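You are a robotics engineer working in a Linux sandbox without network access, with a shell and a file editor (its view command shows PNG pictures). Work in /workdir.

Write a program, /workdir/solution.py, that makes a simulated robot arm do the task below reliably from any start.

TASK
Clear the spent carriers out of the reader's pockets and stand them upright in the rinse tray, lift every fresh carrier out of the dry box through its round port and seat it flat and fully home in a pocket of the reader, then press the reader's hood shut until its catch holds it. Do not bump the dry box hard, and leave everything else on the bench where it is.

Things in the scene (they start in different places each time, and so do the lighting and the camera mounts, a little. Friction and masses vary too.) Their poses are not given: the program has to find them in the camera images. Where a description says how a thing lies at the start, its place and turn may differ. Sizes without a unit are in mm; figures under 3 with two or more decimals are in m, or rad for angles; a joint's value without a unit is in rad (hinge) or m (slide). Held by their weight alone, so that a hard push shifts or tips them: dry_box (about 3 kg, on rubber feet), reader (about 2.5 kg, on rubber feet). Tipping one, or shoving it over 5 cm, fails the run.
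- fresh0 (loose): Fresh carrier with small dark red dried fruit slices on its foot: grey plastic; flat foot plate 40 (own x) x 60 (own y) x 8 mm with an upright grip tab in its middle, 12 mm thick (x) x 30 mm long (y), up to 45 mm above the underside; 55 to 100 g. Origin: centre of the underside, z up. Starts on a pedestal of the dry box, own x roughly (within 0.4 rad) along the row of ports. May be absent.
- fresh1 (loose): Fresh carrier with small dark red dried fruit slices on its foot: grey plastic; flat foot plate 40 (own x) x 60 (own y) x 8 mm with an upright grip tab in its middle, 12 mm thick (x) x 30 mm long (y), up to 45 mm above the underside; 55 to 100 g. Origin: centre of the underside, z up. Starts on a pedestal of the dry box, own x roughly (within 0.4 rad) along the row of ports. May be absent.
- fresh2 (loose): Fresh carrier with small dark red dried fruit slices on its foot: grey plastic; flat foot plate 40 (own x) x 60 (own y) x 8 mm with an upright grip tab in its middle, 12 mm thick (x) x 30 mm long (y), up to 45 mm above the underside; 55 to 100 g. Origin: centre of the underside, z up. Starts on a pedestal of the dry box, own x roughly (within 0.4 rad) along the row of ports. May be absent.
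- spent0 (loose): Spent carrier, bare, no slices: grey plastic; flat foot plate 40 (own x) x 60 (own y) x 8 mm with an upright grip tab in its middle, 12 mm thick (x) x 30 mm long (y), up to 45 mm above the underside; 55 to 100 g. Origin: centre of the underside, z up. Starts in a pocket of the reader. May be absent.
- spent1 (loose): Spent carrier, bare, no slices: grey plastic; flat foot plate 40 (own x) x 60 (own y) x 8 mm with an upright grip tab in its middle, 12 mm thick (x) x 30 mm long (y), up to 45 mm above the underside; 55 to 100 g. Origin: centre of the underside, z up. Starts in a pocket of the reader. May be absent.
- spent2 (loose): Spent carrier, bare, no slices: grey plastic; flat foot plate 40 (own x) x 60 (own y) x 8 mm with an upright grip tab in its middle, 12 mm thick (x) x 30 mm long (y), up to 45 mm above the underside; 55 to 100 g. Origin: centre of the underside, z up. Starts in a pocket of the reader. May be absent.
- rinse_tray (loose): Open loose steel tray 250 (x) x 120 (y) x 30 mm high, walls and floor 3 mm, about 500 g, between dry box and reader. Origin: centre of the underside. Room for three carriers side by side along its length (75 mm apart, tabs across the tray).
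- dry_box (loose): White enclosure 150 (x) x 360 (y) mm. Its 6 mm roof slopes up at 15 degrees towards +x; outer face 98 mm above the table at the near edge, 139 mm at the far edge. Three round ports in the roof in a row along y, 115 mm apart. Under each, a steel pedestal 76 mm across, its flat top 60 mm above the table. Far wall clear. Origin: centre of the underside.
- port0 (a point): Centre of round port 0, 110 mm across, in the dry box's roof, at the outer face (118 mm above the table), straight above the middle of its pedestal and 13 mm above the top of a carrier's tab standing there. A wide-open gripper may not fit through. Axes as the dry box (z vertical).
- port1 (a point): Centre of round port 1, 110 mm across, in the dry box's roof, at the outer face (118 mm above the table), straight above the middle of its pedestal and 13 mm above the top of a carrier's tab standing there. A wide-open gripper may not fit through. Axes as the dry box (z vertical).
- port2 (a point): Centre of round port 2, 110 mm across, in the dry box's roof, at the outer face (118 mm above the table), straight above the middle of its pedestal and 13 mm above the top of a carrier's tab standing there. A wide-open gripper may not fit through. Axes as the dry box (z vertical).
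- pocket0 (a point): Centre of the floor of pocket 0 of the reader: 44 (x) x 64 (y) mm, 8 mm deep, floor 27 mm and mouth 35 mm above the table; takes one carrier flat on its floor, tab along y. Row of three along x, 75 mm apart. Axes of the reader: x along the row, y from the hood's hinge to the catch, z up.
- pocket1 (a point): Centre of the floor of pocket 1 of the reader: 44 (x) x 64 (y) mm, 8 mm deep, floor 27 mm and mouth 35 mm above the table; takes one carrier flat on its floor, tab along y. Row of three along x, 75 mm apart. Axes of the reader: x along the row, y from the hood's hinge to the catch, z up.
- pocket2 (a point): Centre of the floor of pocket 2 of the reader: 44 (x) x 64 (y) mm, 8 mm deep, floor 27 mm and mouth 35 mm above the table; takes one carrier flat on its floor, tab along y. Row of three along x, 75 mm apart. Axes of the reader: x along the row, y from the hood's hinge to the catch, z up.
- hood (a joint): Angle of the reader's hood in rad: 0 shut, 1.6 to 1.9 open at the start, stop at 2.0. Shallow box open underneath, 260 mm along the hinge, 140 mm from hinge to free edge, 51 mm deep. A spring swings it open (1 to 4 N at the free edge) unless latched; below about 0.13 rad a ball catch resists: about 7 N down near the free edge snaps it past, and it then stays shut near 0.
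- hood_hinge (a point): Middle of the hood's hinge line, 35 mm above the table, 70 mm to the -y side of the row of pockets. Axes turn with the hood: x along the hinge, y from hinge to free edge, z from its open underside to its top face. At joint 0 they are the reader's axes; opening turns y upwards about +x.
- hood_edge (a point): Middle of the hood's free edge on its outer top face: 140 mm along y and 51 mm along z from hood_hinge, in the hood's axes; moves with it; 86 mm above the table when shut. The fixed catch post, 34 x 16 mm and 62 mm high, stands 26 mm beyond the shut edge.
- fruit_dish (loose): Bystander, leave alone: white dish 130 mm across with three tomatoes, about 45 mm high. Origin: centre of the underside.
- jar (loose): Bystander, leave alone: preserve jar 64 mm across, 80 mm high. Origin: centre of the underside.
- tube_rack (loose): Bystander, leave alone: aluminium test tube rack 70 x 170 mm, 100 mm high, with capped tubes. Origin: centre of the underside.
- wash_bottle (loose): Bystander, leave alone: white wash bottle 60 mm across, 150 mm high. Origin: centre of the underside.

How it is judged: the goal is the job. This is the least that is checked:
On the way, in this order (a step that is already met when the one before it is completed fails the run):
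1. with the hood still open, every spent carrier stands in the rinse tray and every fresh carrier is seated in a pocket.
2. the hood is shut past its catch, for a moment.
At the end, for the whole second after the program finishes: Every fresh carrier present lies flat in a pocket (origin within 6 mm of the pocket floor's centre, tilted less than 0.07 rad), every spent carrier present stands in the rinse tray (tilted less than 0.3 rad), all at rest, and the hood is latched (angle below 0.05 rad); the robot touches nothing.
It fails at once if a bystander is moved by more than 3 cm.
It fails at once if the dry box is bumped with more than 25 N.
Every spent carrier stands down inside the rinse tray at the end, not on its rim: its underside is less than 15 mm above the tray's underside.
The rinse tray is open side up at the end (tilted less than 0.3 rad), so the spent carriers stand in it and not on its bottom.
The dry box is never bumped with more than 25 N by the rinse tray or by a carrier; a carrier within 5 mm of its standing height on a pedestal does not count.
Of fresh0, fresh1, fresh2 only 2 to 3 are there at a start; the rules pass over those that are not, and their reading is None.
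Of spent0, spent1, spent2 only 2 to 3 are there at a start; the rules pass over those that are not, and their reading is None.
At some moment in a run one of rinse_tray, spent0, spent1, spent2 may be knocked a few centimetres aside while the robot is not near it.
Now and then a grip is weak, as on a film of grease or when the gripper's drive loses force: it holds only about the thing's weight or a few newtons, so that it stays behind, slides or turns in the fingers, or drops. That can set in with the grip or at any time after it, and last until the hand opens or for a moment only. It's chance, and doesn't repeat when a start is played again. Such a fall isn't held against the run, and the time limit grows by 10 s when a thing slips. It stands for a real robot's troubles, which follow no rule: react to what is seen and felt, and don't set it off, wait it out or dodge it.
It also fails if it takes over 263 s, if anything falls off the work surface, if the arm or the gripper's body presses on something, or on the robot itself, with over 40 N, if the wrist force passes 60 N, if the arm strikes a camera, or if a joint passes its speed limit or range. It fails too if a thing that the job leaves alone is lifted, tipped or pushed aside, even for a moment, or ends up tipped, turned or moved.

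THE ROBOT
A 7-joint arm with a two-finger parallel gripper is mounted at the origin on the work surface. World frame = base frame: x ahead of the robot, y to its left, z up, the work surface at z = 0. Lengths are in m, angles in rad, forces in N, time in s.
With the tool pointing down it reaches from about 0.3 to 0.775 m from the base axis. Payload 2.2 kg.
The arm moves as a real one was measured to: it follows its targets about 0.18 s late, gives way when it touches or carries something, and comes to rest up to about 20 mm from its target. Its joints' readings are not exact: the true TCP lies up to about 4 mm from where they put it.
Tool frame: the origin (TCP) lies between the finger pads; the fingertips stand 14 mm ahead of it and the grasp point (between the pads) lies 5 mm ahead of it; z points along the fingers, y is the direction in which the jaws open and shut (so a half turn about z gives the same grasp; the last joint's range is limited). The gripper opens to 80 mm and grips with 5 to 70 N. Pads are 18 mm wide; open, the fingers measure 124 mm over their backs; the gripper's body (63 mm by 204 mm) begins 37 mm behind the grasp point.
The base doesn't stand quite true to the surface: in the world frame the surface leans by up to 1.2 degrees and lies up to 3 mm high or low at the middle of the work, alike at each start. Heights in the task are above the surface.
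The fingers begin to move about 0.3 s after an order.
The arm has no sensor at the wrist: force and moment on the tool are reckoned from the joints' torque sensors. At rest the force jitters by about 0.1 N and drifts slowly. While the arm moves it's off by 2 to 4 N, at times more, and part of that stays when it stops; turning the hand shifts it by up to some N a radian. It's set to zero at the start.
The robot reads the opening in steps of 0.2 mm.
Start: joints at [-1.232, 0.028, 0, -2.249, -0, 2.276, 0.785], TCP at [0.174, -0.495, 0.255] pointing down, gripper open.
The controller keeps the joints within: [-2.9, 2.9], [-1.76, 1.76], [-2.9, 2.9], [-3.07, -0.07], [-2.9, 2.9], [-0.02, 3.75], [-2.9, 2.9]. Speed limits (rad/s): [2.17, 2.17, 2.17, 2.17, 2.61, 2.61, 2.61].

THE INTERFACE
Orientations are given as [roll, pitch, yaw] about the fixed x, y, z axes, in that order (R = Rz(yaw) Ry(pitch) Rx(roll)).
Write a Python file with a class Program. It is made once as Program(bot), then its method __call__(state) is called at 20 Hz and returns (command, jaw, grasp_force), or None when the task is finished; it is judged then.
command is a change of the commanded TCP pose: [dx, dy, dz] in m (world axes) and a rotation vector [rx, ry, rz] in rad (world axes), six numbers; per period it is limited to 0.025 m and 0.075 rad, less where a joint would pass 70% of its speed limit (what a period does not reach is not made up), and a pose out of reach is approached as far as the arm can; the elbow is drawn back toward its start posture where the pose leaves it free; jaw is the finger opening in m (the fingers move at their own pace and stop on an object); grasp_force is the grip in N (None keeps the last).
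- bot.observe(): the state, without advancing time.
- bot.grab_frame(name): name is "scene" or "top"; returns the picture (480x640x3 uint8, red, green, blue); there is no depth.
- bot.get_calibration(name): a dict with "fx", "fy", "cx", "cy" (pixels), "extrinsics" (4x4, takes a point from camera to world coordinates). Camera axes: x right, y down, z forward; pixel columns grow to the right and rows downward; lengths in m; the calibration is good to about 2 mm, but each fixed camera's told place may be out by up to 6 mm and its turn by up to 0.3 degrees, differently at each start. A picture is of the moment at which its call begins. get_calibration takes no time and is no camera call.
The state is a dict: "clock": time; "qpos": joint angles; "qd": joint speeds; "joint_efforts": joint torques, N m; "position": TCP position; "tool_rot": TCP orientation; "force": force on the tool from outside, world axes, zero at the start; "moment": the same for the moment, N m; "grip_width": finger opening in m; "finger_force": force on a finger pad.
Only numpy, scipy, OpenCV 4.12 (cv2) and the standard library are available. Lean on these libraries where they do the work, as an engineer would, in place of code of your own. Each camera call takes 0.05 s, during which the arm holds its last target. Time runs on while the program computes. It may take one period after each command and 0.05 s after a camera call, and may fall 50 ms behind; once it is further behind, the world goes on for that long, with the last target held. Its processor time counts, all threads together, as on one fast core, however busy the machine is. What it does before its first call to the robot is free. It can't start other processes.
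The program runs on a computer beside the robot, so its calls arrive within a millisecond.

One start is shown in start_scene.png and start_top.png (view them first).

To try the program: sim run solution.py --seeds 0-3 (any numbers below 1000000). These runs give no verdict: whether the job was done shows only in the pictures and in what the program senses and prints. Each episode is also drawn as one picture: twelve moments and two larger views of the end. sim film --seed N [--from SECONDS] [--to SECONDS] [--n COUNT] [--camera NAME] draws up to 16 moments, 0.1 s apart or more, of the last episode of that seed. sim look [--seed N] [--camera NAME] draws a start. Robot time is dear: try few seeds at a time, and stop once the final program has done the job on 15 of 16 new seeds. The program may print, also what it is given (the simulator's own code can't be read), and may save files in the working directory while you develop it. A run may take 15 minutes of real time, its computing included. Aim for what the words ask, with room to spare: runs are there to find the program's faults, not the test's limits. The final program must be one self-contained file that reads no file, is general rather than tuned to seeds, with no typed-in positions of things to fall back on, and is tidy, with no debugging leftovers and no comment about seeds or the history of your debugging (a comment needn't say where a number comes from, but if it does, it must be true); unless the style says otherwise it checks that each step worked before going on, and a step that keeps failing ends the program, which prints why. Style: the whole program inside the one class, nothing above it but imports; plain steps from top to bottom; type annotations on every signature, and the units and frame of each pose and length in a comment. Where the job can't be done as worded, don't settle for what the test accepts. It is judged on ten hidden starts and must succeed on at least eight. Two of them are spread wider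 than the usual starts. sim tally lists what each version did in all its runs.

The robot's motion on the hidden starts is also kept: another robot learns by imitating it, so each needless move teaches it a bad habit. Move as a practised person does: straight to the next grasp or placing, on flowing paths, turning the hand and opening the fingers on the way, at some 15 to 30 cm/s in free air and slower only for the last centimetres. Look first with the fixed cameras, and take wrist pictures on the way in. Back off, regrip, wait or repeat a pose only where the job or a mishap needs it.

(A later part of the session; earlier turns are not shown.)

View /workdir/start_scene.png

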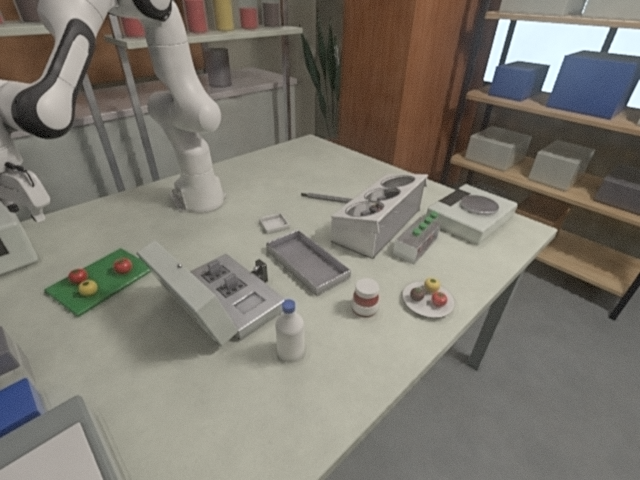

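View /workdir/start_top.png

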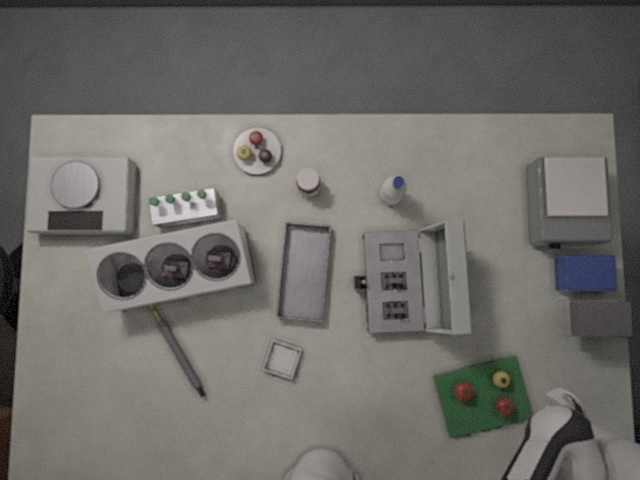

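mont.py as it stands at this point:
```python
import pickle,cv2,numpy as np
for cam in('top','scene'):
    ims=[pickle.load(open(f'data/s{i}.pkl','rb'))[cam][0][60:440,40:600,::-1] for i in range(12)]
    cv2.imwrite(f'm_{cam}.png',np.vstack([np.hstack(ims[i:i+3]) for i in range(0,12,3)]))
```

```bash
cd /workdir; mkdir -p src; cat > src/0_head.py <<'E'
import itertools
from collections import deque
from collections.abc import Generator, Sequence
from types import SimpleNamespace
from typing import Any

import cv2
import numpy as np
from scipy.optimize import least_squares
from scipy.spatial.distance import cdist
from scipy.spatial.transform import Rotation


class Program:
    """Swap the reader's spent carriers for the fresh ones in the dry box, then shut its hood.

    Units are m, rad, s and N. Unless a comment names another frame, points and poses are in
    the bench frame: the world frame levelled so that the work surface is z = 0. A pose is a
    4x4 matrix from a thing's own frame to the bench frame. Steps that move the arm are
    generators which yield one command per period.
    """

    PERIOD = 0.05  # s
    UP = np.array([0.0, 0.0, 1.0])
    # How the base stands to the surface, world frame: z = height (m) + slopes . (x, y).
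    SURFACE_HEIGHT = 0.0
    SURFACE_SLOPES = (0.0, 0.0)

    # Lengths in m, each in the frame of the thing it belongs to; heights are above the surface.
    TAB_TOP = 0.045
    FINGERTIP = 0.014  # ahead of the TCP
    POCKET_X = (-0.075, 0.0, 0.075)
    POCKET_FLOOR = 0.027
    DECK = 0.035
    PORT_Y = (-0.115, 0.0, 0.115)
    PEDESTAL = 0.060
    ROOF_MIDDLE = 0.1185
    ROOF_SLOPE = 0.268  # m per m along the dry box's x
    TRAY_FLOOR = 0.003
    # The dark round cap on top of the wrist, m, from the TCP in the axes of the arm's sixth link.
    CAP_CENTRE = np.array([0.0025, 0.0, -0.285])
    CAP_RADIUS = 0.032

    FAST, NEAR, SLOW = 0.27, 0.15, 0.03  # m/s: in free air, between things, into contact
    TURN_SPEED = 1.1  # rad/s
    JAW_OPEN = 0.034  # m, narrow enough for a port and for the gap between two carriers
    GRIP_FORCE = 50.0  # N
    TRIES = 4

    def __init__(self, bot: Any) -> None:
        cv2.setNumThreads(1)
        self.bot = bot
        self.models = self.build_models()
        lean = Rotation.from_rotvec([self.SURFACE_SLOPES[1], -self.SURFACE_SLOPES[0], 0.0])
        self.to_bench = np.linalg.inv(self.pose(self.SURFACE_HEIGHT * self.UP, lean))
        self.cameras: dict[str, SimpleNamespace] = {}
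        self.sightings: list[np.ndarray] = []  # rows of TCP x, y and hand-eye error x, y (m)
        self.carriers: list[SimpleNamespace] = []
        self.held: SimpleNamespace | None = None
        self.jaw = self.JAW_OPEN
        self.steps = self.run()

    def __call__(self, state: dict) -> tuple | None:
        self.sense(state)
        try:
            return next(self.steps, None)
        except RuntimeError as reason:
            print(f"Stopped: {reason}")
            return None

E
cat > src/2_motion.py <<'E'
    # ------------------------------------------------------------------ arm control

    def sense(self, state: dict) -> None:
        """Keep the state, and the measured TCP pose in the bench frame."""
        self.state = state
        turn = Rotation.from_euler("xyz", state["tool_rot"])
        self.tcp = self.to_bench @ self.pose(state["position"], turn)

    def start_control(self) -> None:
        """Begin with every target at the measured TCP pose."""
        self.commanded = self.tcp
        self.trim = np.zeros(6)  # integrated tracking error, m and rad
        self.friction = np.zeros(7)  # N m
        self.joint_speed = np.zeros(7)  # rad/s
        self.lift_forces = deque([self.state["force"][2]], maxlen=12)  # N, world z
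        self.clock = self.state["clock"]
        self.halt(self.tcp)

    def halt(self, pose: np.ndarray) -> None:
        """Forget the rest of the path and stay at the TCP pose given."""
        self.goal = pose
        self.path = deque([pose] * 9, maxlen=9)
        self.smoothed = deque([pose] * 5, maxlen=5)  # the oldest is where the arm should be now

    def step(self, goal: np.ndarray, touching: bool = False) -> tuple:
        """Give the command for one period towards a TCP pose.

        The path is smoothed, so corners are rounded. The joints' friction, sag and lag are fed
        forward and what error is left is integrated, in position only while nothing is touched.
        """
        self.goal = goal
        self.path.append(goal)
        missed = round((self.state["clock"] - self.clock) / self.PERIOD) - 1
        self.smoothed.extend([self.smoothed[-1]] * missed)
        self.clock = self.state["clock"]
        self.lift_forces.append(self.state["force"][2])
        mean = np.average(self.path, axis=0, weights=np.hanning(11)[1:-1])
        target = self.pose(mean[:3, 3], Rotation.from_matrix(mean[:3, :3]))
        velocity = self.difference(self.smoothed[-1], target) / self.PERIOD
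        self.smoothed.append(target)
        error = self.difference(self.tcp, self.smoothed[0])
        if touching:
            error[:3] = 0.0
        limit = np.repeat([0.005, 0.03], 3)  # m, rad
        self.trim += 2.4 * self.PERIOD * np.clip(error, -limit, limit)

        links = self.link_poses()
        axes = links[:, :3, 2]
        jacobian = np.vstack([np.cross(axes, self.tcp[:3, 3] - links[:, :3, 3]).T, axes.T])
        inverse = np.linalg.pinv(jacobian)
        speed = inverse @ velocity
        acceleration = (speed - self.joint_speed) / self.PERIOD
        self.joint_speed = speed
        sliding = np.tanh((speed + 2.0 * inverse @ error) / 0.012)
        self.friction += 0.5 * (sliding * [0.3, 1.25, 0.4, 1.0, 0.9, 0.45, 0.45] - self.friction)
        sag = np.array([0.0, -1.27, 0.0, 0.95, 0.0, 0.0, 0.0])  # N m
        stiffness = np.diag([40.0, 30, 50, 25, 35, 25, 10])  # N m/rad
        stiffness += jacobian.T @ np.diag([400.0, 400, 400, 15, 15, 15]) @ jacobian
        lead = np.linalg.solve(stiffness, self.friction + sag)  # rad
        lead += speed * [0.02, 0.047, 0.02, 0.052, 0.02, 0.055, 0.03]
        lead += acceleration * [0.004, 0.006, 0.003, 0.004, 0.003, 0.003, 0.001]

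        change = self.difference(self.commanded, self.displaced(target, jacobian @ lead + self.trim))
        change /= max(1.0, np.linalg.norm(change[:3]) / 0.024, np.linalg.norm(change[3:]) / 0.073)
        self.commanded = self.displaced(self.commanded, change)
        return (change.reshape(2, 3) @ self.to_bench[:3, :3]).ravel(), self.jaw, self.GRIP_FORCE

    def line(self, goal: np.ndarray, speed: float) -> list[np.ndarray]:
        """TCP poses, one per period, from the present goal straight to a new one at speed (m/s)."""
        change = self.difference(self.goal, goal)
        time = max(np.linalg.norm(change[:3]) / speed, np.linalg.norm(change[3:]) / self.TURN_SPEED)
        count = int(np.ceil(time / self.PERIOD))
        return [self.displaced(self.goal, change * (k + 1) / count) for k in range(count)]

    def move(self, goal: np.ndarray, speed: float, touching: bool = False) -> Generator:
        """Head for a TCP pose at speed (m/s) and flow on; break off if the load is lost."""
        for pose in self.line(goal, speed):
            if self.load_lost():
                return
            yield self.step(pose, touching)

    def hold(self, time: float, touching: bool = False) -> Generator:
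        """Keep the goal for a time (s)."""
        for _ in range(round(time / self.PERIOD)):
            yield self.step(self.goal, touching)

    def arrive(self, tolerance: float) -> Generator:
        """Let the TCP come within tolerance (m) of the goal, for 1.5 s at most."""
        for _ in range(30):
            if np.linalg.norm(self.tcp[:3, 3] - self.goal[:3, 3]) < tolerance:
                return
            yield self.step(self.goal)

    def feel_down(self, goal: np.ndarray, speed: float) -> Generator[tuple, None, bool]:
        """Go down to a TCP pose at speed (m/s); stop and say so if something is met first."""
        for pose in self.line(goal, speed) + [goal] * 8:
            resistance = self.state["force"][2] - np.median(list(self.lift_forces)[:6])
            if resistance > 5.0:
                self.halt(self.raised(self.smoothed[-1], self.tcp[2, 3] - self.smoothed[-1][2, 3]))
                return True
            yield self.step(pose, touching=resistance > 2.5)
        return False

    def load_lost(self) -> bool:
        """Whether the fingers have shut on nothing while they should hold a carrier."""
        return self.held is not None and self.state["grip_width"] < 0.006

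    def link_poses(self) -> np.ndarray:
        """Poses of the arm's seven links, each with its joint along z."""
        offsets = (0.0, 0.0, 0.0, 0.0825, -0.0825, 0.0, 0.088)  # m, modified Denavit-Hartenberg
        lengths = (0.333, 0.0, 0.316, 0.0, 0.384, 0.0, 0.0)
        twists = np.array([0, -1, 1, 1, -1, 1, 1]) * np.pi / 2
        poses = [self.to_bench]
        for offset, length, twist, angle in zip(offsets, lengths, twists, self.state["qpos"]):
            origin = [offset, -length * np.sin(twist), length * np.cos(twist)]
            poses.append(poses[-1] @ self.pose(origin, Rotation.from_euler("zx", [angle, twist])))
        return np.array(poses[1:])

E
cat > src/3_vision.py <<'E'
    # ------------------------------------------------------------------ pictures

    def build_models(self) -> dict[str, SimpleNamespace]:
        """Edges, solid blocks and spots of each thing, in m in its own frame."""

        def outline(corners: Sequence, spacing: float = 0.005) -> np.ndarray:
            rows = []  # a point and the edge's direction there
            for start, end in itertools.pairwise(np.array(corners, float)):
                length = np.linalg.norm(end - start)
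                count = max(1, round(length / spacing))
                for share in (np.arange(count) + 0.5) / count:
                    rows.append(np.r_[start + share * (end - start), (end - start) / length])
            return np.array(rows)

        def square(half_x: float, half_y: float, z: float, x: float = 0, y: float = 0) -> list:
            signs = ((-1, -1), (1, -1), (1, 1), (-1, 1), (-1, -1))
            return [(x + i * half_x, y + j * half_y, z) for i, j in signs]

        def block_edges(block: Sequence, spacing: float) -> np.ndarray:
            low, high = np.array(block)
            half, middle = (high - low)[:2] / 2, (high + low)[:2] / 2
            under, over = square(*half, low[2], *middle), square(*half, high[2], *middle)
            return np.vstack([outline(c, spacing) for c in (under, over, *zip(under[:4], over))])

        def model(edges: list, blocks: Sequence = (), spots: Sequence = (),
                  tint: str = "dark") -> SimpleNamespace:
            return SimpleNamespace(edges=np.vstack(edges), blocks=np.reshape(blocks, (-1, 2, 3)),
                                   spots=np.reshape(spots, (-1, 3)), tint=tint)

        def on_roof(points: Sequence) -> np.ndarray:
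            return outline([(p[0], p[1], self.ROOF_MIDDLE + self.ROOF_SLOPE * p[0]) for p in points])

        around = np.linspace(0, 2 * np.pi, 61)
        ports = [np.c_[0.054 * np.cos(around), y + 0.0555 * np.sin(around)] for y in self.PORT_Y]
        pockets = [outline(square(0.022, 0.032, self.DECK, x), 0.003) for x in self.POCKET_X]
        post = ((-0.017, 0.088, 0.0), (0.017, 0.104, 0.062))
        hood = ((-0.13, 0.0, 0.0), (0.13, 0.14, 0.051))
        carrier = [((-0.02, -0.03, 0.0), (0.02, 0.03, 0.008)),
                   ((-0.006, -0.015, 0.008), (0.006, 0.015, self.TAB_TOP))]
        carrier_edges = [block_edges(block, 0.004) for block in carrier]
        wells = list(itertools.product((-0.013, 0.013), (-0.018, 0.0, 0.018), (0.0085,)))
        walls = [((x, -0.06, 0.0), (x + 0.003, 0.06, 0.03)) for x in (-0.125, 0.122)]
        walls += [((-0.125, y, 0.0), (0.125, y + 0.003, 0.03)) for y in (-0.06, 0.057)]
        walls += [((-0.125, -0.06, 0.0), (0.125, 0.06, self.TRAY_FLOOR))]
        tray = [square(0.125, 0.06, 0.03), square(0.125, 0.06, 0.0), square(0.122, 0.057, 0.003)]
        return {
            "dry box": model([on_roof(c) for c in (*ports, square(0.075, 0.18, 0.0))]),
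            "reader": model([*pockets, outline(square(0.1285, 0.0705, self.DECK)),
                             block_edges(post, 0.005)], [post]),
            "hood": model([block_edges(hood, 0.008)], [hood]),
            "tray": model([outline(c, 0.007) for c in tray], walls),
            "spent": model(carrier_edges, carrier, wells, "dark"),
            "fresh": model(carrier_edges, carrier, wells, "red"),
        }

    def look(self, names: Sequence[str] = ("top", "scene"), frames: int = 1) -> None:
        """Take pictures and keep their edges, dark spots and red spots, with the arm blanked."""
        for name in names:
            if name not in self.cameras:
                told = self.bot.get_calibration(name)
                self.cameras[name] = SimpleNamespace(
                    pose=self.to_bench @ told["extrinsics"],
                    focal=np.array([told["fx"], told["fy"]]),  # pixels
                    centre=np.array([told["cx"], told["cy"]]))
            camera = self.cameras[name]
            self.sense(self.bot.observe())
            camera.image = sum(np.float32(self.bot.grab_frame(name)) for _ in range(frames)) / frames
            camera.grey = cv2.log(cv2.cvtColor(camera.image, cv2.COLOR_RGB2GRAY) + 10)
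            camera.clear = self.clear_of_arm(camera)
            fine = cv2.GaussianBlur(camera.grey, (0, 0), 0.7)
            camera.slope = cv2.merge([cv2.Scharr(fine, -1, 1, 0, scale=1 / 32) * camera.clear,
                                      cv2.Scharr(fine, -1, 0, 1, scale=1 / 32) * camera.clear])
            red, green, _ = cv2.split(cv2.GaussianBlur(camera.image, (0, 0), 1.0))
            redness = (red - green) / (red + green + 20)
            dark = cv2.GaussianBlur(fine, (0, 0), 2.0) - cv2.GaussianBlur(fine, (0, 0), 0.8)
            camera.spots = {"dark": 6 * dark * camera.clear,
                            "red": 40 * (redness - cv2.blur(redness, (11, 11))) * camera.clear}

    def clear_of_arm(self, camera: SimpleNamespace) -> np.ndarray:
        """A picture that is 0 where the arm may be in view and 1 elsewhere."""
        links = self.link_poses()
        limbs = [(links[[1, 3], :3, 3], 0.08), (links[[3, 4], :3, 3], 0.065),  # ends, radius (m)
                 (self.apply(links[4], [(0, 0, -0.3), (0, 0.085, 0)]), 0.065),
                 (self.apply(links[4], [(0, 0.08, -0.15), (0, 0.085, 0)]), 0.055),
                 (links[[5, 6], :3, 3], 0.06),
                 (self.apply(self.tcp, [(0, 0, -0.26), (0, 0, -0.11)]), 0.052),
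                 (self.apply(self.tcp, [(0, -0.08, -0.055), (0, 0.08, -0.055)]), 0.04),
                 (self.apply(self.tcp, [(0, -0.02, -0.005), (0, 0.02, -0.005)]), 0.02)]
        clear = np.ones(camera.grey.shape, np.float32)
        for ends, radius in limbs:
            balls = np.linspace(*ends, 12)
            depths = self.apply(np.linalg.inv(camera.pose), balls)[:, 2]
            for (u, v), depth in zip(self.project(camera, balls), depths):
                cv2.circle(clear, (int(u), int(v)), int(camera.focal[0] * radius / depth), 0.0, -1)
        return clear

    def project(self, camera: SimpleNamespace, points: np.ndarray) -> np.ndarray:
        """Pixel column and row of points (m)."""
        local = (points - camera.pose[:3, 3]) @ camera.pose[:3, :3]
        return np.float32(local[..., :2] / local[..., 2:] * camera.focal + camera.centre)

    def unproject(self, pixels: np.ndarray, height: float) -> np.ndarray:
        """Points (m) at a height (m) that the top camera sees at these pixels."""
        camera = self.cameras["top"]
        rays = np.c_[(pixels - camera.centre) / camera.focal, np.ones(len(pixels))]
        rays = rays @ camera.pose[:3, :3].T
        return camera.pose[:3, 3] + rays * (height - camera.pose[2, 3]) / rays[:, 2:]

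    @staticmethod
    def sample(picture: np.ndarray, pixels: np.ndarray) -> np.ndarray:
        """The picture's values at a two-dimensional array of pixels."""
        return cv2.remap(picture, pixels, None, cv2.INTER_LINEAR)

    def in_view(self, camera: SimpleNamespace, model: SimpleNamespace,
                pose: np.ndarray) -> tuple[np.ndarray, np.ndarray]:
        """The model's edges and spots (own frame) that it does not hide itself at this pose."""
        points = np.vstack([model.edges[:, :3], model.spots])
        rays = (camera.pose[:3, 3] - pose[:3, 3]) @ pose[:3, :3] - points + 1e-9
        low = (model.blocks[:, 0, :, None] + 3e-4 - points.T) / rays.T
        high = (model.blocks[:, 1, :, None] - 3e-4 - points.T) / rays.T
        enter, leave = np.minimum(low, high).max(axis=1), np.maximum(low, high).min(axis=1)
        seen = ~((enter < leave) & (leave > 0)).any(axis=0)
        return model.edges[seen[:len(model.edges)]], model.spots[seen[len(model.edges):]]

    def match(self, kind: str, pose: np.ndarray, shifts: np.ndarray,
              names: Sequence[str]) -> np.ndarray:
        """How well the named cameras show a thing at a pose, for each of some shifts (m)."""
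        model, total = self.models[kind], np.zeros(len(shifts))
        for camera in map(self.cameras.get, names):
            edges, spots = self.in_view(camera, model, pose)
            pixels = self.project(camera, self.apply(pose, edges[:, :3]))
            along = self.project(camera, self.apply(pose, edges[:, :3] + 0.002 * edges[:, 3:])) - pixels
            along /= np.linalg.norm(along, axis=1, keepdims=True) + 1e-6
            slide = self.project(camera, pose[:3, 3] + shifts) - self.project(camera, pose[:3, 3])
            slope = self.sample(camera.slope, pixels + slide[:, None]) / 0.02
            across = slope[..., 0] * along[:, 1] - slope[..., 1] * along[:, 0]
            astray = slope[..., 0] * along[:, 0] + slope[..., 1] * along[:, 1]
            total += np.log((1 + across**2) / np.sqrt(1 + astray**2)).mean(axis=1)
            if len(spots):
                pixels = self.project(camera, self.apply(pose, spots)) + slide[:, None]
                total += self.sample(camera.spots[model.tint], pixels).sum(axis=1) / len(model.spots)
        return total / len(names)

    def fit(self, kind: str, pose: np.ndarray, reach: float, turn: float,
            names: Sequence[str] = ("top", "scene")) -> tuple[float, np.ndarray]:
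        """Best match and pose of a thing within a level reach (m) and turn (rad) of a guess."""
        radius = np.abs(self.models[kind].edges[:, :2]).max()
        for pitch in (0.003, 0.001, 0.0003):  # m
            steps = np.arange(-round(reach / pitch), round(reach / pitch) + 1) * pitch
            shifts = np.array(list(itertools.product(steps, steps, [0.0])))
            trials = []
            for yaw in np.linspace(-turn, turn, 2 * round(turn * radius / pitch / 1.4) + 1):
                scores = self.match(kind, self.displaced(pose, [0, 0, 0, 0, 0, yaw]), shifts, names)
                trials.append((scores.max(), *shifts[scores.argmax()], 0, 0, yaw))
            score, *change = max(trials)
            pose, reach, turn = self.displaced(pose, change), pitch, pitch / radius
        return score, pose

    def search(self, kind: str, height: float, taken: Sequence[np.ndarray] = ()) -> np.ndarray:
        """Rough pose, up to a half turn, of a thing whose main edges lie at a height (m).

        The whole of the arm's reach is searched in the top picture, except near the poses taken.
        """
        camera, cell = self.cameras["top"], 0.005  # m
        x, y = np.meshgrid(np.arange(0.12, 0.92, cell), np.arange(-0.7, 0.75, cell))
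        ground = np.dstack([x, y, np.full_like(x, height)])
        plan = self.sample(cv2.GaussianBlur(camera.grey, (0, 0), 0.9), self.project(camera, ground))
        slope = (cv2.Sobel(plan, -1, 1, 0) + 1j * cv2.Sobel(plan, -1, 0, 1)) / 8
        field = slope**2 / (abs(slope)**2 + 0.025**2)  # the doubled angle ignores an edge's sign
        for pose in taken:
            field[np.hypot(x - pose[0, 3], y - pose[1, 3]) < 0.11] = 0
        field = np.float32(np.dstack([field.real, field.imag]))
        edges = self.models[kind].edges
        edges = edges[(abs(edges[:, 2] - height) < 0.016) & (abs(edges[:, 5]) < 0.5)]
        trials = []
        for yaw in np.arange(-np.pi / 2, np.pi / 2, 0.06):
            points = (edges[:, 0] + 1j * edges[:, 1]) * np.exp(1j * yaw) / cell
            normals = -((edges[:, 3] + 1j * edges[:, 4]) * np.exp(1j * yaw))**2
            cells = np.int32(np.round(np.c_[points.imag, points.real]))
            corner = cells.min(axis=0)
            template = np.zeros((*(np.ptp(cells, axis=0) + 1), 2), np.float32)
            template[tuple((cells - corner).T)] = np.c_[normals.real, normals.imag]
            scores = cv2.matchTemplate(field, template, cv2.TM_CCORR) / np.sum(template**2)
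            places = ground[-corner[0]:, -corner[1]:][:scores.shape[0], :scores.shape[1]]
            scores[np.hypot(places[..., 0], places[..., 1]) > 0.78] = 0
            trials.append((scores.max(), *places[np.unravel_index(scores.argmax(), scores.shape)], yaw))
        score, x, y, _, yaw = max(trials)
        if score < 0.4:
            raise RuntimeError(f"the {kind} is not to be seen")
        return self.level_pose([x, y, 0.0], yaw)

    def sight_wrist(self) -> None:
        """Note how far from its reckoned place the last top picture shows the wrist's cap."""
        camera = self.cameras["top"]
        cap = self.tcp @ self.level_pose([0, 0, 0], np.pi / 4 - self.state["qpos"][6])
        around = np.linspace(0, 2 * np.pi, 72, endpoint=False)
        spokes = np.c_[np.cos(around), np.sin(around), np.zeros(72)]
        centre = np.zeros(3)  # m, in the cap's plane
        for reach in (0.014, 0.004):  # m
            radii = self.CAP_RADIUS + np.arange(-reach, reach, 0.0002)
            inner, outer = (self.sample(camera.grey, self.project(camera, self.apply(
                cap, self.CAP_CENTRE + centre + spokes[:, None] * (radii + side)[:, None])))
                for side in (-0.0015, 0.0015))
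            rim = (centre + spokes * radii[(outer - inner).argmax(axis=1), None])[:, :2]
            circle = least_squares(lambda c: np.linalg.norm(rim - c[:2], axis=1) - c[2],
                                   [*centre[:2], self.CAP_RADIUS], loss="cauchy", f_scale=0.001)
            centre[:2] = circle.x[:2]
        if np.median(abs(circle.fun)) < 0.001 and abs(circle.x[2] - self.CAP_RADIUS) < 0.002:
            reckoned, seen = self.apply(cap, [self.CAP_CENTRE, self.CAP_CENTRE + centre])
            seen = self.unproject(self.project(camera, seen[None]), reckoned[2])[0]
            self.sightings.append(np.r_[self.tcp[:2, 3], (seen - reckoned)[:2]])

    def hand_eye(self, pose: np.ndarray) -> np.ndarray:
        """Displacement (m, rad) from a pose as the top camera has it to where the joints have it."""
        if not self.sightings:
            return np.zeros(6)
        places, errors = np.hsplit(np.array(self.sightings), 2)
        likeness = np.exp(-cdist(np.vstack([places, pose[:2, 3]]), places, "sqeuclidean") / 1.0)
        error = likeness[-1] @ np.linalg.solve(likeness[:-1] + 0.01 * np.eye(len(places)), errors)
        return np.r_[-error, np.zeros(4)]

E
cat > src/4_geom.py <<'E'
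    # ------------------------------------------------------------------ geometry

    @staticmethod
    def pose(origin: Sequence[float], turn: Rotation) -> np.ndarray:
        """The pose with this origin (m) and orientation."""
        matrix = np.eye(4)
        matrix[:3, :3], matrix[:3, 3] = turn.as_matrix(), origin
        return matrix

    def level_pose(self, origin: Sequence[float], yaw: float = 0.0) -> np.ndarray:
        """The pose with this origin (m), turned by yaw (rad) about z."""
        return self.pose(origin, Rotation.from_rotvec(yaw * self.UP))

    def displaced(self, pose: np.ndarray, change: Sequence[float]) -> np.ndarray:
        """A pose shifted (m) and turned about its origin (rotation vector, rad), in bench axes."""
        moved = self.pose(pose[:3, 3] + change[:3], Rotation.from_rotvec(change[3:]))
        moved[:3, :3] = moved[:3, :3] @ pose[:3, :3]
        return moved

    def raised(self, pose: np.ndarray, height: float) -> np.ndarray:
        """A pose shifted up by a height (m)."""
        return self.level_pose(height * self.UP) @ pose

    @staticmethod
    def difference(start: np.ndarray, end: np.ndarray) -> np.ndarray:
        """The shift (m) and rotation vector (rad), in bench axes, from one pose to another."""
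        turn = Rotation.from_matrix(end[:3, :3] @ start[:3, :3].T)
        return np.r_[end[:3, 3] - start[:3, 3], turn.as_rotvec()]

    @staticmethod
    def apply(pose: np.ndarray, points: Sequence) -> np.ndarray:
        """Points (m) taken from a pose's own frame to the frame that the pose is given in."""
        return np.asarray(points) @ pose[:3, :3].T + pose[:3, 3]

    @staticmethod
    def within(frame: np.ndarray, pose: np.ndarray) -> np.ndarray:
        """The origin (m) of a pose in the own frame of another."""
        return (pose[:3, 3] - frame[:3, 3]) @ frame[:3, :3]
E
cat > src/1b_find.py <<'E'
    # ------------------------------------------------------------------ finding things

    def find_furniture(self) -> None:
        """Find the dry box, the reader with its hood, and the tray."""
        half_turn = self.level_pose([0, 0, 0], np.pi)
        poses = []
        for kind, height in (("dry box", self.ROOF_MIDDLE), ("reader", self.DECK)):
            rough = self.search(kind, height, poses)
            fits = [self.fit(kind, guess, 0.009, 0.06, ["top"]) for guess in (rough, rough @ half_turn)]
            poses.append(max(fits, key=lambda fit: fit[0])[1])
        self.box, self.reader = poses
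        self.align_scene_camera()
        self.hood_angle = self.find_hood_angle()
        hood = self.hood_pose(self.hood_angle) @ self.level_pose([0, 0.07, 0.05])
        self.tray = self.fit("tray", self.search("tray", 0.03, [*poses, hood]), 0.015, 0.09)[1]

    def align_scene_camera(self) -> None:
        """Shift the scene camera until it has the reader and dry box where the top camera has them."""
        camera = self.cameras["scene"]
        for pitch in (0.002, 0.0004):  # m
            steps = np.arange(-12, 13) * pitch
            shifts = np.array(list(itertools.product(steps, steps, [0.0]))) @ camera.pose[:3, :3].T
            scores = 2 * self.match("reader", self.reader, shifts, ["scene"])
            scores += self.match("dry box", self.box, shifts, ["scene"])
            camera.pose[:3, 3] -= shifts[scores.argmax()]

    def hood_pose(self, angle: float) -> np.ndarray:
        """Pose of the hood's hinge frame at a hood angle (rad)."""
        return self.reader @ self.pose([0, -0.07, self.DECK], Rotation.from_euler("x", angle))

    def find_hood_angle(self) -> float:
        """The hood's angle (rad) in the last pictures."""
        return max(np.arange(0.0, 2.01, 0.02), key=lambda angle: self.match(
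            "hood", self.hood_pose(angle), np.zeros((1, 3)), ("top", "scene"))[0])

    def pockets(self) -> list[np.ndarray]:
        """Poses of the pockets' floors."""
        return [self.reader @ self.level_pose([x, 0, self.POCKET_FLOOR]) for x in self.POCKET_X]

    def pedestals(self) -> list[np.ndarray]:
        """Poses of the pedestals' tops."""
        return [self.box @ self.level_pose([0, y, self.PEDESTAL]) for y in self.PORT_Y]

E
cat > src/1a_job.py <<'E'
    def run(self): yield
E
cat > off.py <<'E'
import pickle,numpy as np,cv2,time,os
os.system('cat src/*.py > solution.py')
from solution import *
np.set_printoptions(suppress=True,linewidth=170,precision=3)
class Bot:
    def __init__(s,d): s.d=d;s.k=0
    def observe(s): return s.d['state']
    def get_calibration(s,n): return s.d[n+'_cal']
    def grab_frame(s,n): s.k+=1;return s.d[n][s.k%len(s.d[n])]
def load(i): return Program(Bot(pickle.load(open(f'data/s{i}.pkl','rb'))))
yaw=lambda T:np.arctan2(T[1,0],T[0,0])
def draw(p,n,items,c,h,s):
    cam=p.cameras[n];u=np.int32(p.project(cam,c))-h
    im=cv2.warpAffine(np.uint8(np.clip(cam.image*1.2*(.7+.3*cam.clear[...,None]),0,255))[...,::-1],np.float32([[s,0,-u[0]*s],[0,s,-u[1]*s]]),(int(2*h[0]*s),int(2*h[1]*s)),flags=cv2.INTER_CUBIC)
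    for k,T in items:
        e,sp=p.in_view(cam,p.models[k],T)
        for q in (p.project(cam,p.apply(T,np.vstack([e[:,:3],sp])))-u)*s: cv2.circle(im,tuple(np.int32(q.round()).tolist()),1 if s>3 else 0,(0,255,0),-1)
    return im
def grid(o,n,f='z.png'):
    o=o+[o[0]*0]*(-len(o)%n);cv2.imwrite(f,np.vstack([np.hstack(o[i:i+n]) for i in range(0,len(o),n)]))
E
cat > t1.py <<'E'
from off import *
o=[];o2=[]
for i in range(20):
    p=load(i);t=time.time();p.look(frames=3);t1=time.time();p.find_furniture();t2=time.time()
    print(i,'%.2f %.2f'%(t1-t,t2-t1),'yaws',np.array([yaw(p.box),yaw(p.reader),yaw(p.tray),p.hood_angle]),'spent',np.array([[p.fit('spent',T,.003,.05,n)[0] for T in p.pockets()] for n in(['top'],['scene'])]).ravel())
    for T in p.pedestals():
        t=time.time();s,F=p.fit('fresh',T,.015,np.pi/2,['top']);t=time.time()-t
        if s>2.2:o.append(draw(p,'top',[('fresh',F)],F[:3,3]+[0,0,.015],(20,18),5))
        m=p.models['fresh'];sp=m.spots;m.spots=sp[:0];s2,F2=p.fit('fresh',F,.003,.1,['top']);m.spots=sp
        print('    %.2f %.2f'%(s,s2),p.difference(T,F)[[0,1,5]],(1e3*p.difference(F,F2)[[0,1,5]]).round(1),end='')
    print(' %.3f'%t)
    for n in('top','scene'):o2.append(draw(p,n,[('tray',p.tray),('reader',p.reader),('dry box',p.box),('hood',p.hood_pose(p.hood_angle))],np.array([.5,-.08,.05]),(200,100),1.1))
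grid(o,8);grid(o2,4,'z2.png')
E
python3 t1.py
```

View /workdir/z.png

View /workdir/z2.png

```text
0 0.02 0.52 yaws [-0.008 -0.119 -0.395  1.84 ] spent [1.195 4.279 4.264 0.835 2.469 2.748]
    1.38 1.56 [-0.019 -0.016  1.352] [   0.9   -4.9 -233.3]    4.49 2.64 [ 0.006 -0.    -0.067] [-0.4 -0.3  0. ]    4.66 2.78 [-0.007 -0.007 -0.193] [-0.4  0.  16.7] 0.012
1 0.02 0.54 yaws [ 0.224 -0.435 -0.011  1.84 ] spent [4.374 4.161 4.075 3.52  3.472 3.394]
    4.66 2.70 [-0.004  0.004 -0.05 ] [-0.3 -0.3  0. ]    5.18 3.20 [-0.006 -0.003 -0.176] [-0.7 -0.3  0. ]    1.44 1.49 [-0.014 -0.01  -1.176] [   0.3    3.  -200. ] 0.012
2 0.04 0.52 yaws [-0.025 -0.682  0.147  1.86 ] spent [4.437 4.259 1.551 2.921 3.031 1.139]
    5.02 3.01 [0.001 0.006 0.109] [ 0.  -0.3  0. ]    4.58 2.75 [ 0.007  0.007 -0.176] [  0.3   0.  -16.7]    1.38 1.44 [-0.011 -0.01   0.286] [ 0.  -0.9 16.7] 0.012
3 0.04 0.51 yaws [ 0.518 -0.195  0.191  1.8  ] spent [4.455 4.328 4.313 2.48  2.875 3.079]
    3.74 2.60 [-0.004  0.001  0.319] [-0.3  0.   0. ]    4.41 2.82 [-0.006  0.002 -0.176] [-0.3 -0.3 16.7]    1.44 1.45 [0.017 0.006 0.328] [   0.    -0.3 -116.7] 0.012
4 0.04 0.53 yaws [-0.211  0.004  0.683  1.84 ] spent [4.651 4.665 1.514 3.213 3.232 1.113]
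    4.87 2.93 [-0.001  0.003 -0.236] [ 0.  -0.3  0. ]    4.95 2.97 [0.008 0.003 0.076] [-0.7  0.   0. ]    1.30 1.39 [-0.018 -0.016  0.866] [   1.    -1.  -116.7] 0.012
5 0.04 0.53 yaws [-0.271 -0.131  0.831  1.84 ] spent [4.435 1.411 4.276 3.094 0.956 3.145]
    4.68 2.95 [-0.001  0.007 -0.319] [-0.3 -0.7  0. ]    4.59 2.77 [-0.002  0.001  0.236] [ -0.3   0.  -16.7]    1.42 1.43 [ 0.017 -0.017 -0.581] [ 0.  0. 50.] 0.012
6 0.04 0.53 yaws [ 0.412 -0.079 -0.055  1.84 ] spent [3.579 3.528 3.331 3.628 3.566 3.547]
    0.97 0.97 [-0.009 -0.015 -0.747] [0.  0.3 0. ]    4.36 2.81 [-0.005 -0.006  0.   ] [-0.4  0.   0. ]    4.22 2.71 [ 0.005 -0.004  0.219] [-1.   0.4 50. ] 0.012
7 0.04 0.52 yaws [0.249 0.027 0.097 1.82 ] spent [4.86  4.539 4.536 2.195 2.401 2.759]
    3.95 2.31 [-0.005  0.001  0.286] [ -0.3  -0.3 -16.7]    4.29 2.29 [0.004 0.009 0.017] [-0.6 -0.7  0. ]    4.55 2.64 [-0.006 -0.006 -0.336] [0.3 0.  0. ] 0.012
8 0.04 0.52 yaws [ 0.401 -0.251  0.739  1.9  ] spent [4.994 4.826 4.5   2.636 3.411 3.349]
    5.11 3.17 [-0.    -0.008 -0.176] [-0.7  0.   0. ]    4.80 2.89 [-0.001 -0.002  0.076] [-0.6 -0.3 16.7]    1.43 1.44 [ 0.019 -0.018 -1.152] [ 0.   0.3 16.7] 0.012
9 0.04 0.52 yaws [ 0.166 -0.097  0.031  1.86 ] spent [4.115 4.136 3.877 2.752 3.254 3.454]
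    4.31 2.93 [-0.009  0.004  0.159] [-1.7 -1.  83.3]    1.58 1.58 [-0.017 -0.014  0.79 ] [0. 0. 0.]    4.08 2.95 [-0.003  0.004  0.176] [-0.3  0.  16.7] 0.011
10 0.04 0.51 yaws [ 0.315 -0.063  0.327  1.82 ] spent [1.3   4.359 4.352 0.791 2.714 2.965]
    1.26 1.28 [-0.015 -0.018  1.411] [  0.7  -2.  100. ]    3.19 1.96 [-0.007  0.002  0.269] [-0.3 -0.7 16.7]    2.88 1.79 [-0.005  0.005  0.319] [-1.7 -0.7 50. ] 0.012
11 0.04 0.52 yaws [0.029 0.075 0.509 1.82 ] spent [4.391 1.299 4.374 3.868 1.028 3.781]
    4.66 2.80 [ 0.002 -0.006  0.033] [-0.3  0.6  0. ]    4.57 2.77 [ 0.002 -0.002 -0.033] [0.  0.7 0. ]    4.36 2.55 [ 0.008 -0.009  0.202] [-0.7 -0.6  0. ] 0.012
12 0.04 0.50 yaws [-0.142 -0.015  0.363  1.82 ] spent [4.753 1.337 4.522 3.305 0.902 3.557]
    5.40 3.21 [-0.006 -0.004  0.269] [ 0.   0.  16.7]    5.19 3.20 [-0.     0.006 -0.017] [ 0.4 -0.6 16.7]    1.45 1.47 [-0.001 -0.015 -0.89 ] [ -0.3   0.  -16.7] 0.011
13 0.04 0.51 yaws [ 0.278 -0.303  0.075  1.84 ] spent [3.906 3.769 3.52  2.952 3.185 3.328]
    2.76 1.54 [-0.004 -0.002  0.017] [  0.   -0.6 -16.7]    2.57 1.54 [ 0.004 -0.004 -0.076] [ -0.3  -1.7 -33.3]    2.68 1.93 [-0.006  0.004 -0.017] [ -0.3  -0.7 -16.7] 0.011
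14 0.04 0.50 yaws [0.435 0.158 0.213 1.82 ] spent [3.993 1.661 4.682 1.419 0.628 1.517]
    4.47 2.72 [-0.001  0.007 -0.076] [-0.7  0.   0. ]    1.66 1.66 [ 0.018 -0.015 -1.335] [0. 0. 0.]    5.21 3.26 [-0.004  0.008 -0.126] [ 0.  -0.4  0. ] 0.011
15 0.04 0.50 yaws [-0.042  0.121  0.213  1.9  ] spent [1.223 3.848 3.75  0.701 2.705 2.898]
    3.33 2.04 [0.001 0.011 0.269] [0.  0.3 0. ]    3.29 2.00 [-0.002  0.     0.302] [-0.3  0.3 16.7]    1.13 1.16 [-0.001 -0.015 -1.059] [0. 0. 0.] 0.012
16 0.04 0.50 yaws [ 0.172  0.057 -1.357  1.82 ] spent [3.825 3.943 1.09  2.637 2.897 0.839]
    4.66 3.04 [-0.005 -0.001  0.352] [-0.3 -0.7 16.7]    4.79 2.83 [ 0.004 -0.008 -0.05 ] [ -0.3   0.4 -16.7]    4.80 2.81 [ 0.008 -0.005 -0.126] [-0.3 -1.7  0. ] 0.011
17 0.04 0.50 yaws [ 0.152 -0.472 -0.739  1.84 ] spent [3.694 3.429 3.166 3.658 3.634 3.686]
    3.02 1.71 [-0.01   0.008 -0.319] [0. 1. 0.]    1.40 1.49 [-0.019 -0.011 -1.302] [-1.7  5.4 50. ]    2.53 1.69 [-0.003 -0.001 -0.209] [ 0.3  1.3 16.7] 0.012
18 0.04 0.54 yaws [-0.036 -0.025  1.151  1.8  ] spent [4.263 1.465 4.386 3.443 0.679 3.136]
    1.27 1.27 [ 0.015 -0.018  1.319] [ -0.3  -0.3 -16.7]    4.96 3.19 [ 0.004  0.004 -0.336] [ 0.  -1.  16.7]    5.41 3.52 [-0.006  0.003  0.109] [-0.3  0.   0. ] 0.013
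19 0.04 0.53 yaws [-0.111  0.019 -0.923  1.82 ] spent [4.139 3.967 4.246 3.202 3.127 3.261]
    0.92 0.98 [ 0.018 -0.016  0.857] [  2.3   3.9 133.3]    3.56 2.18 [-0.001 -0.004  0.286] [0. 0. 0.]    3.69 2.25 [-0.008 -0.009  0.067] [-0.3 -1.   0. ] 0.012
```

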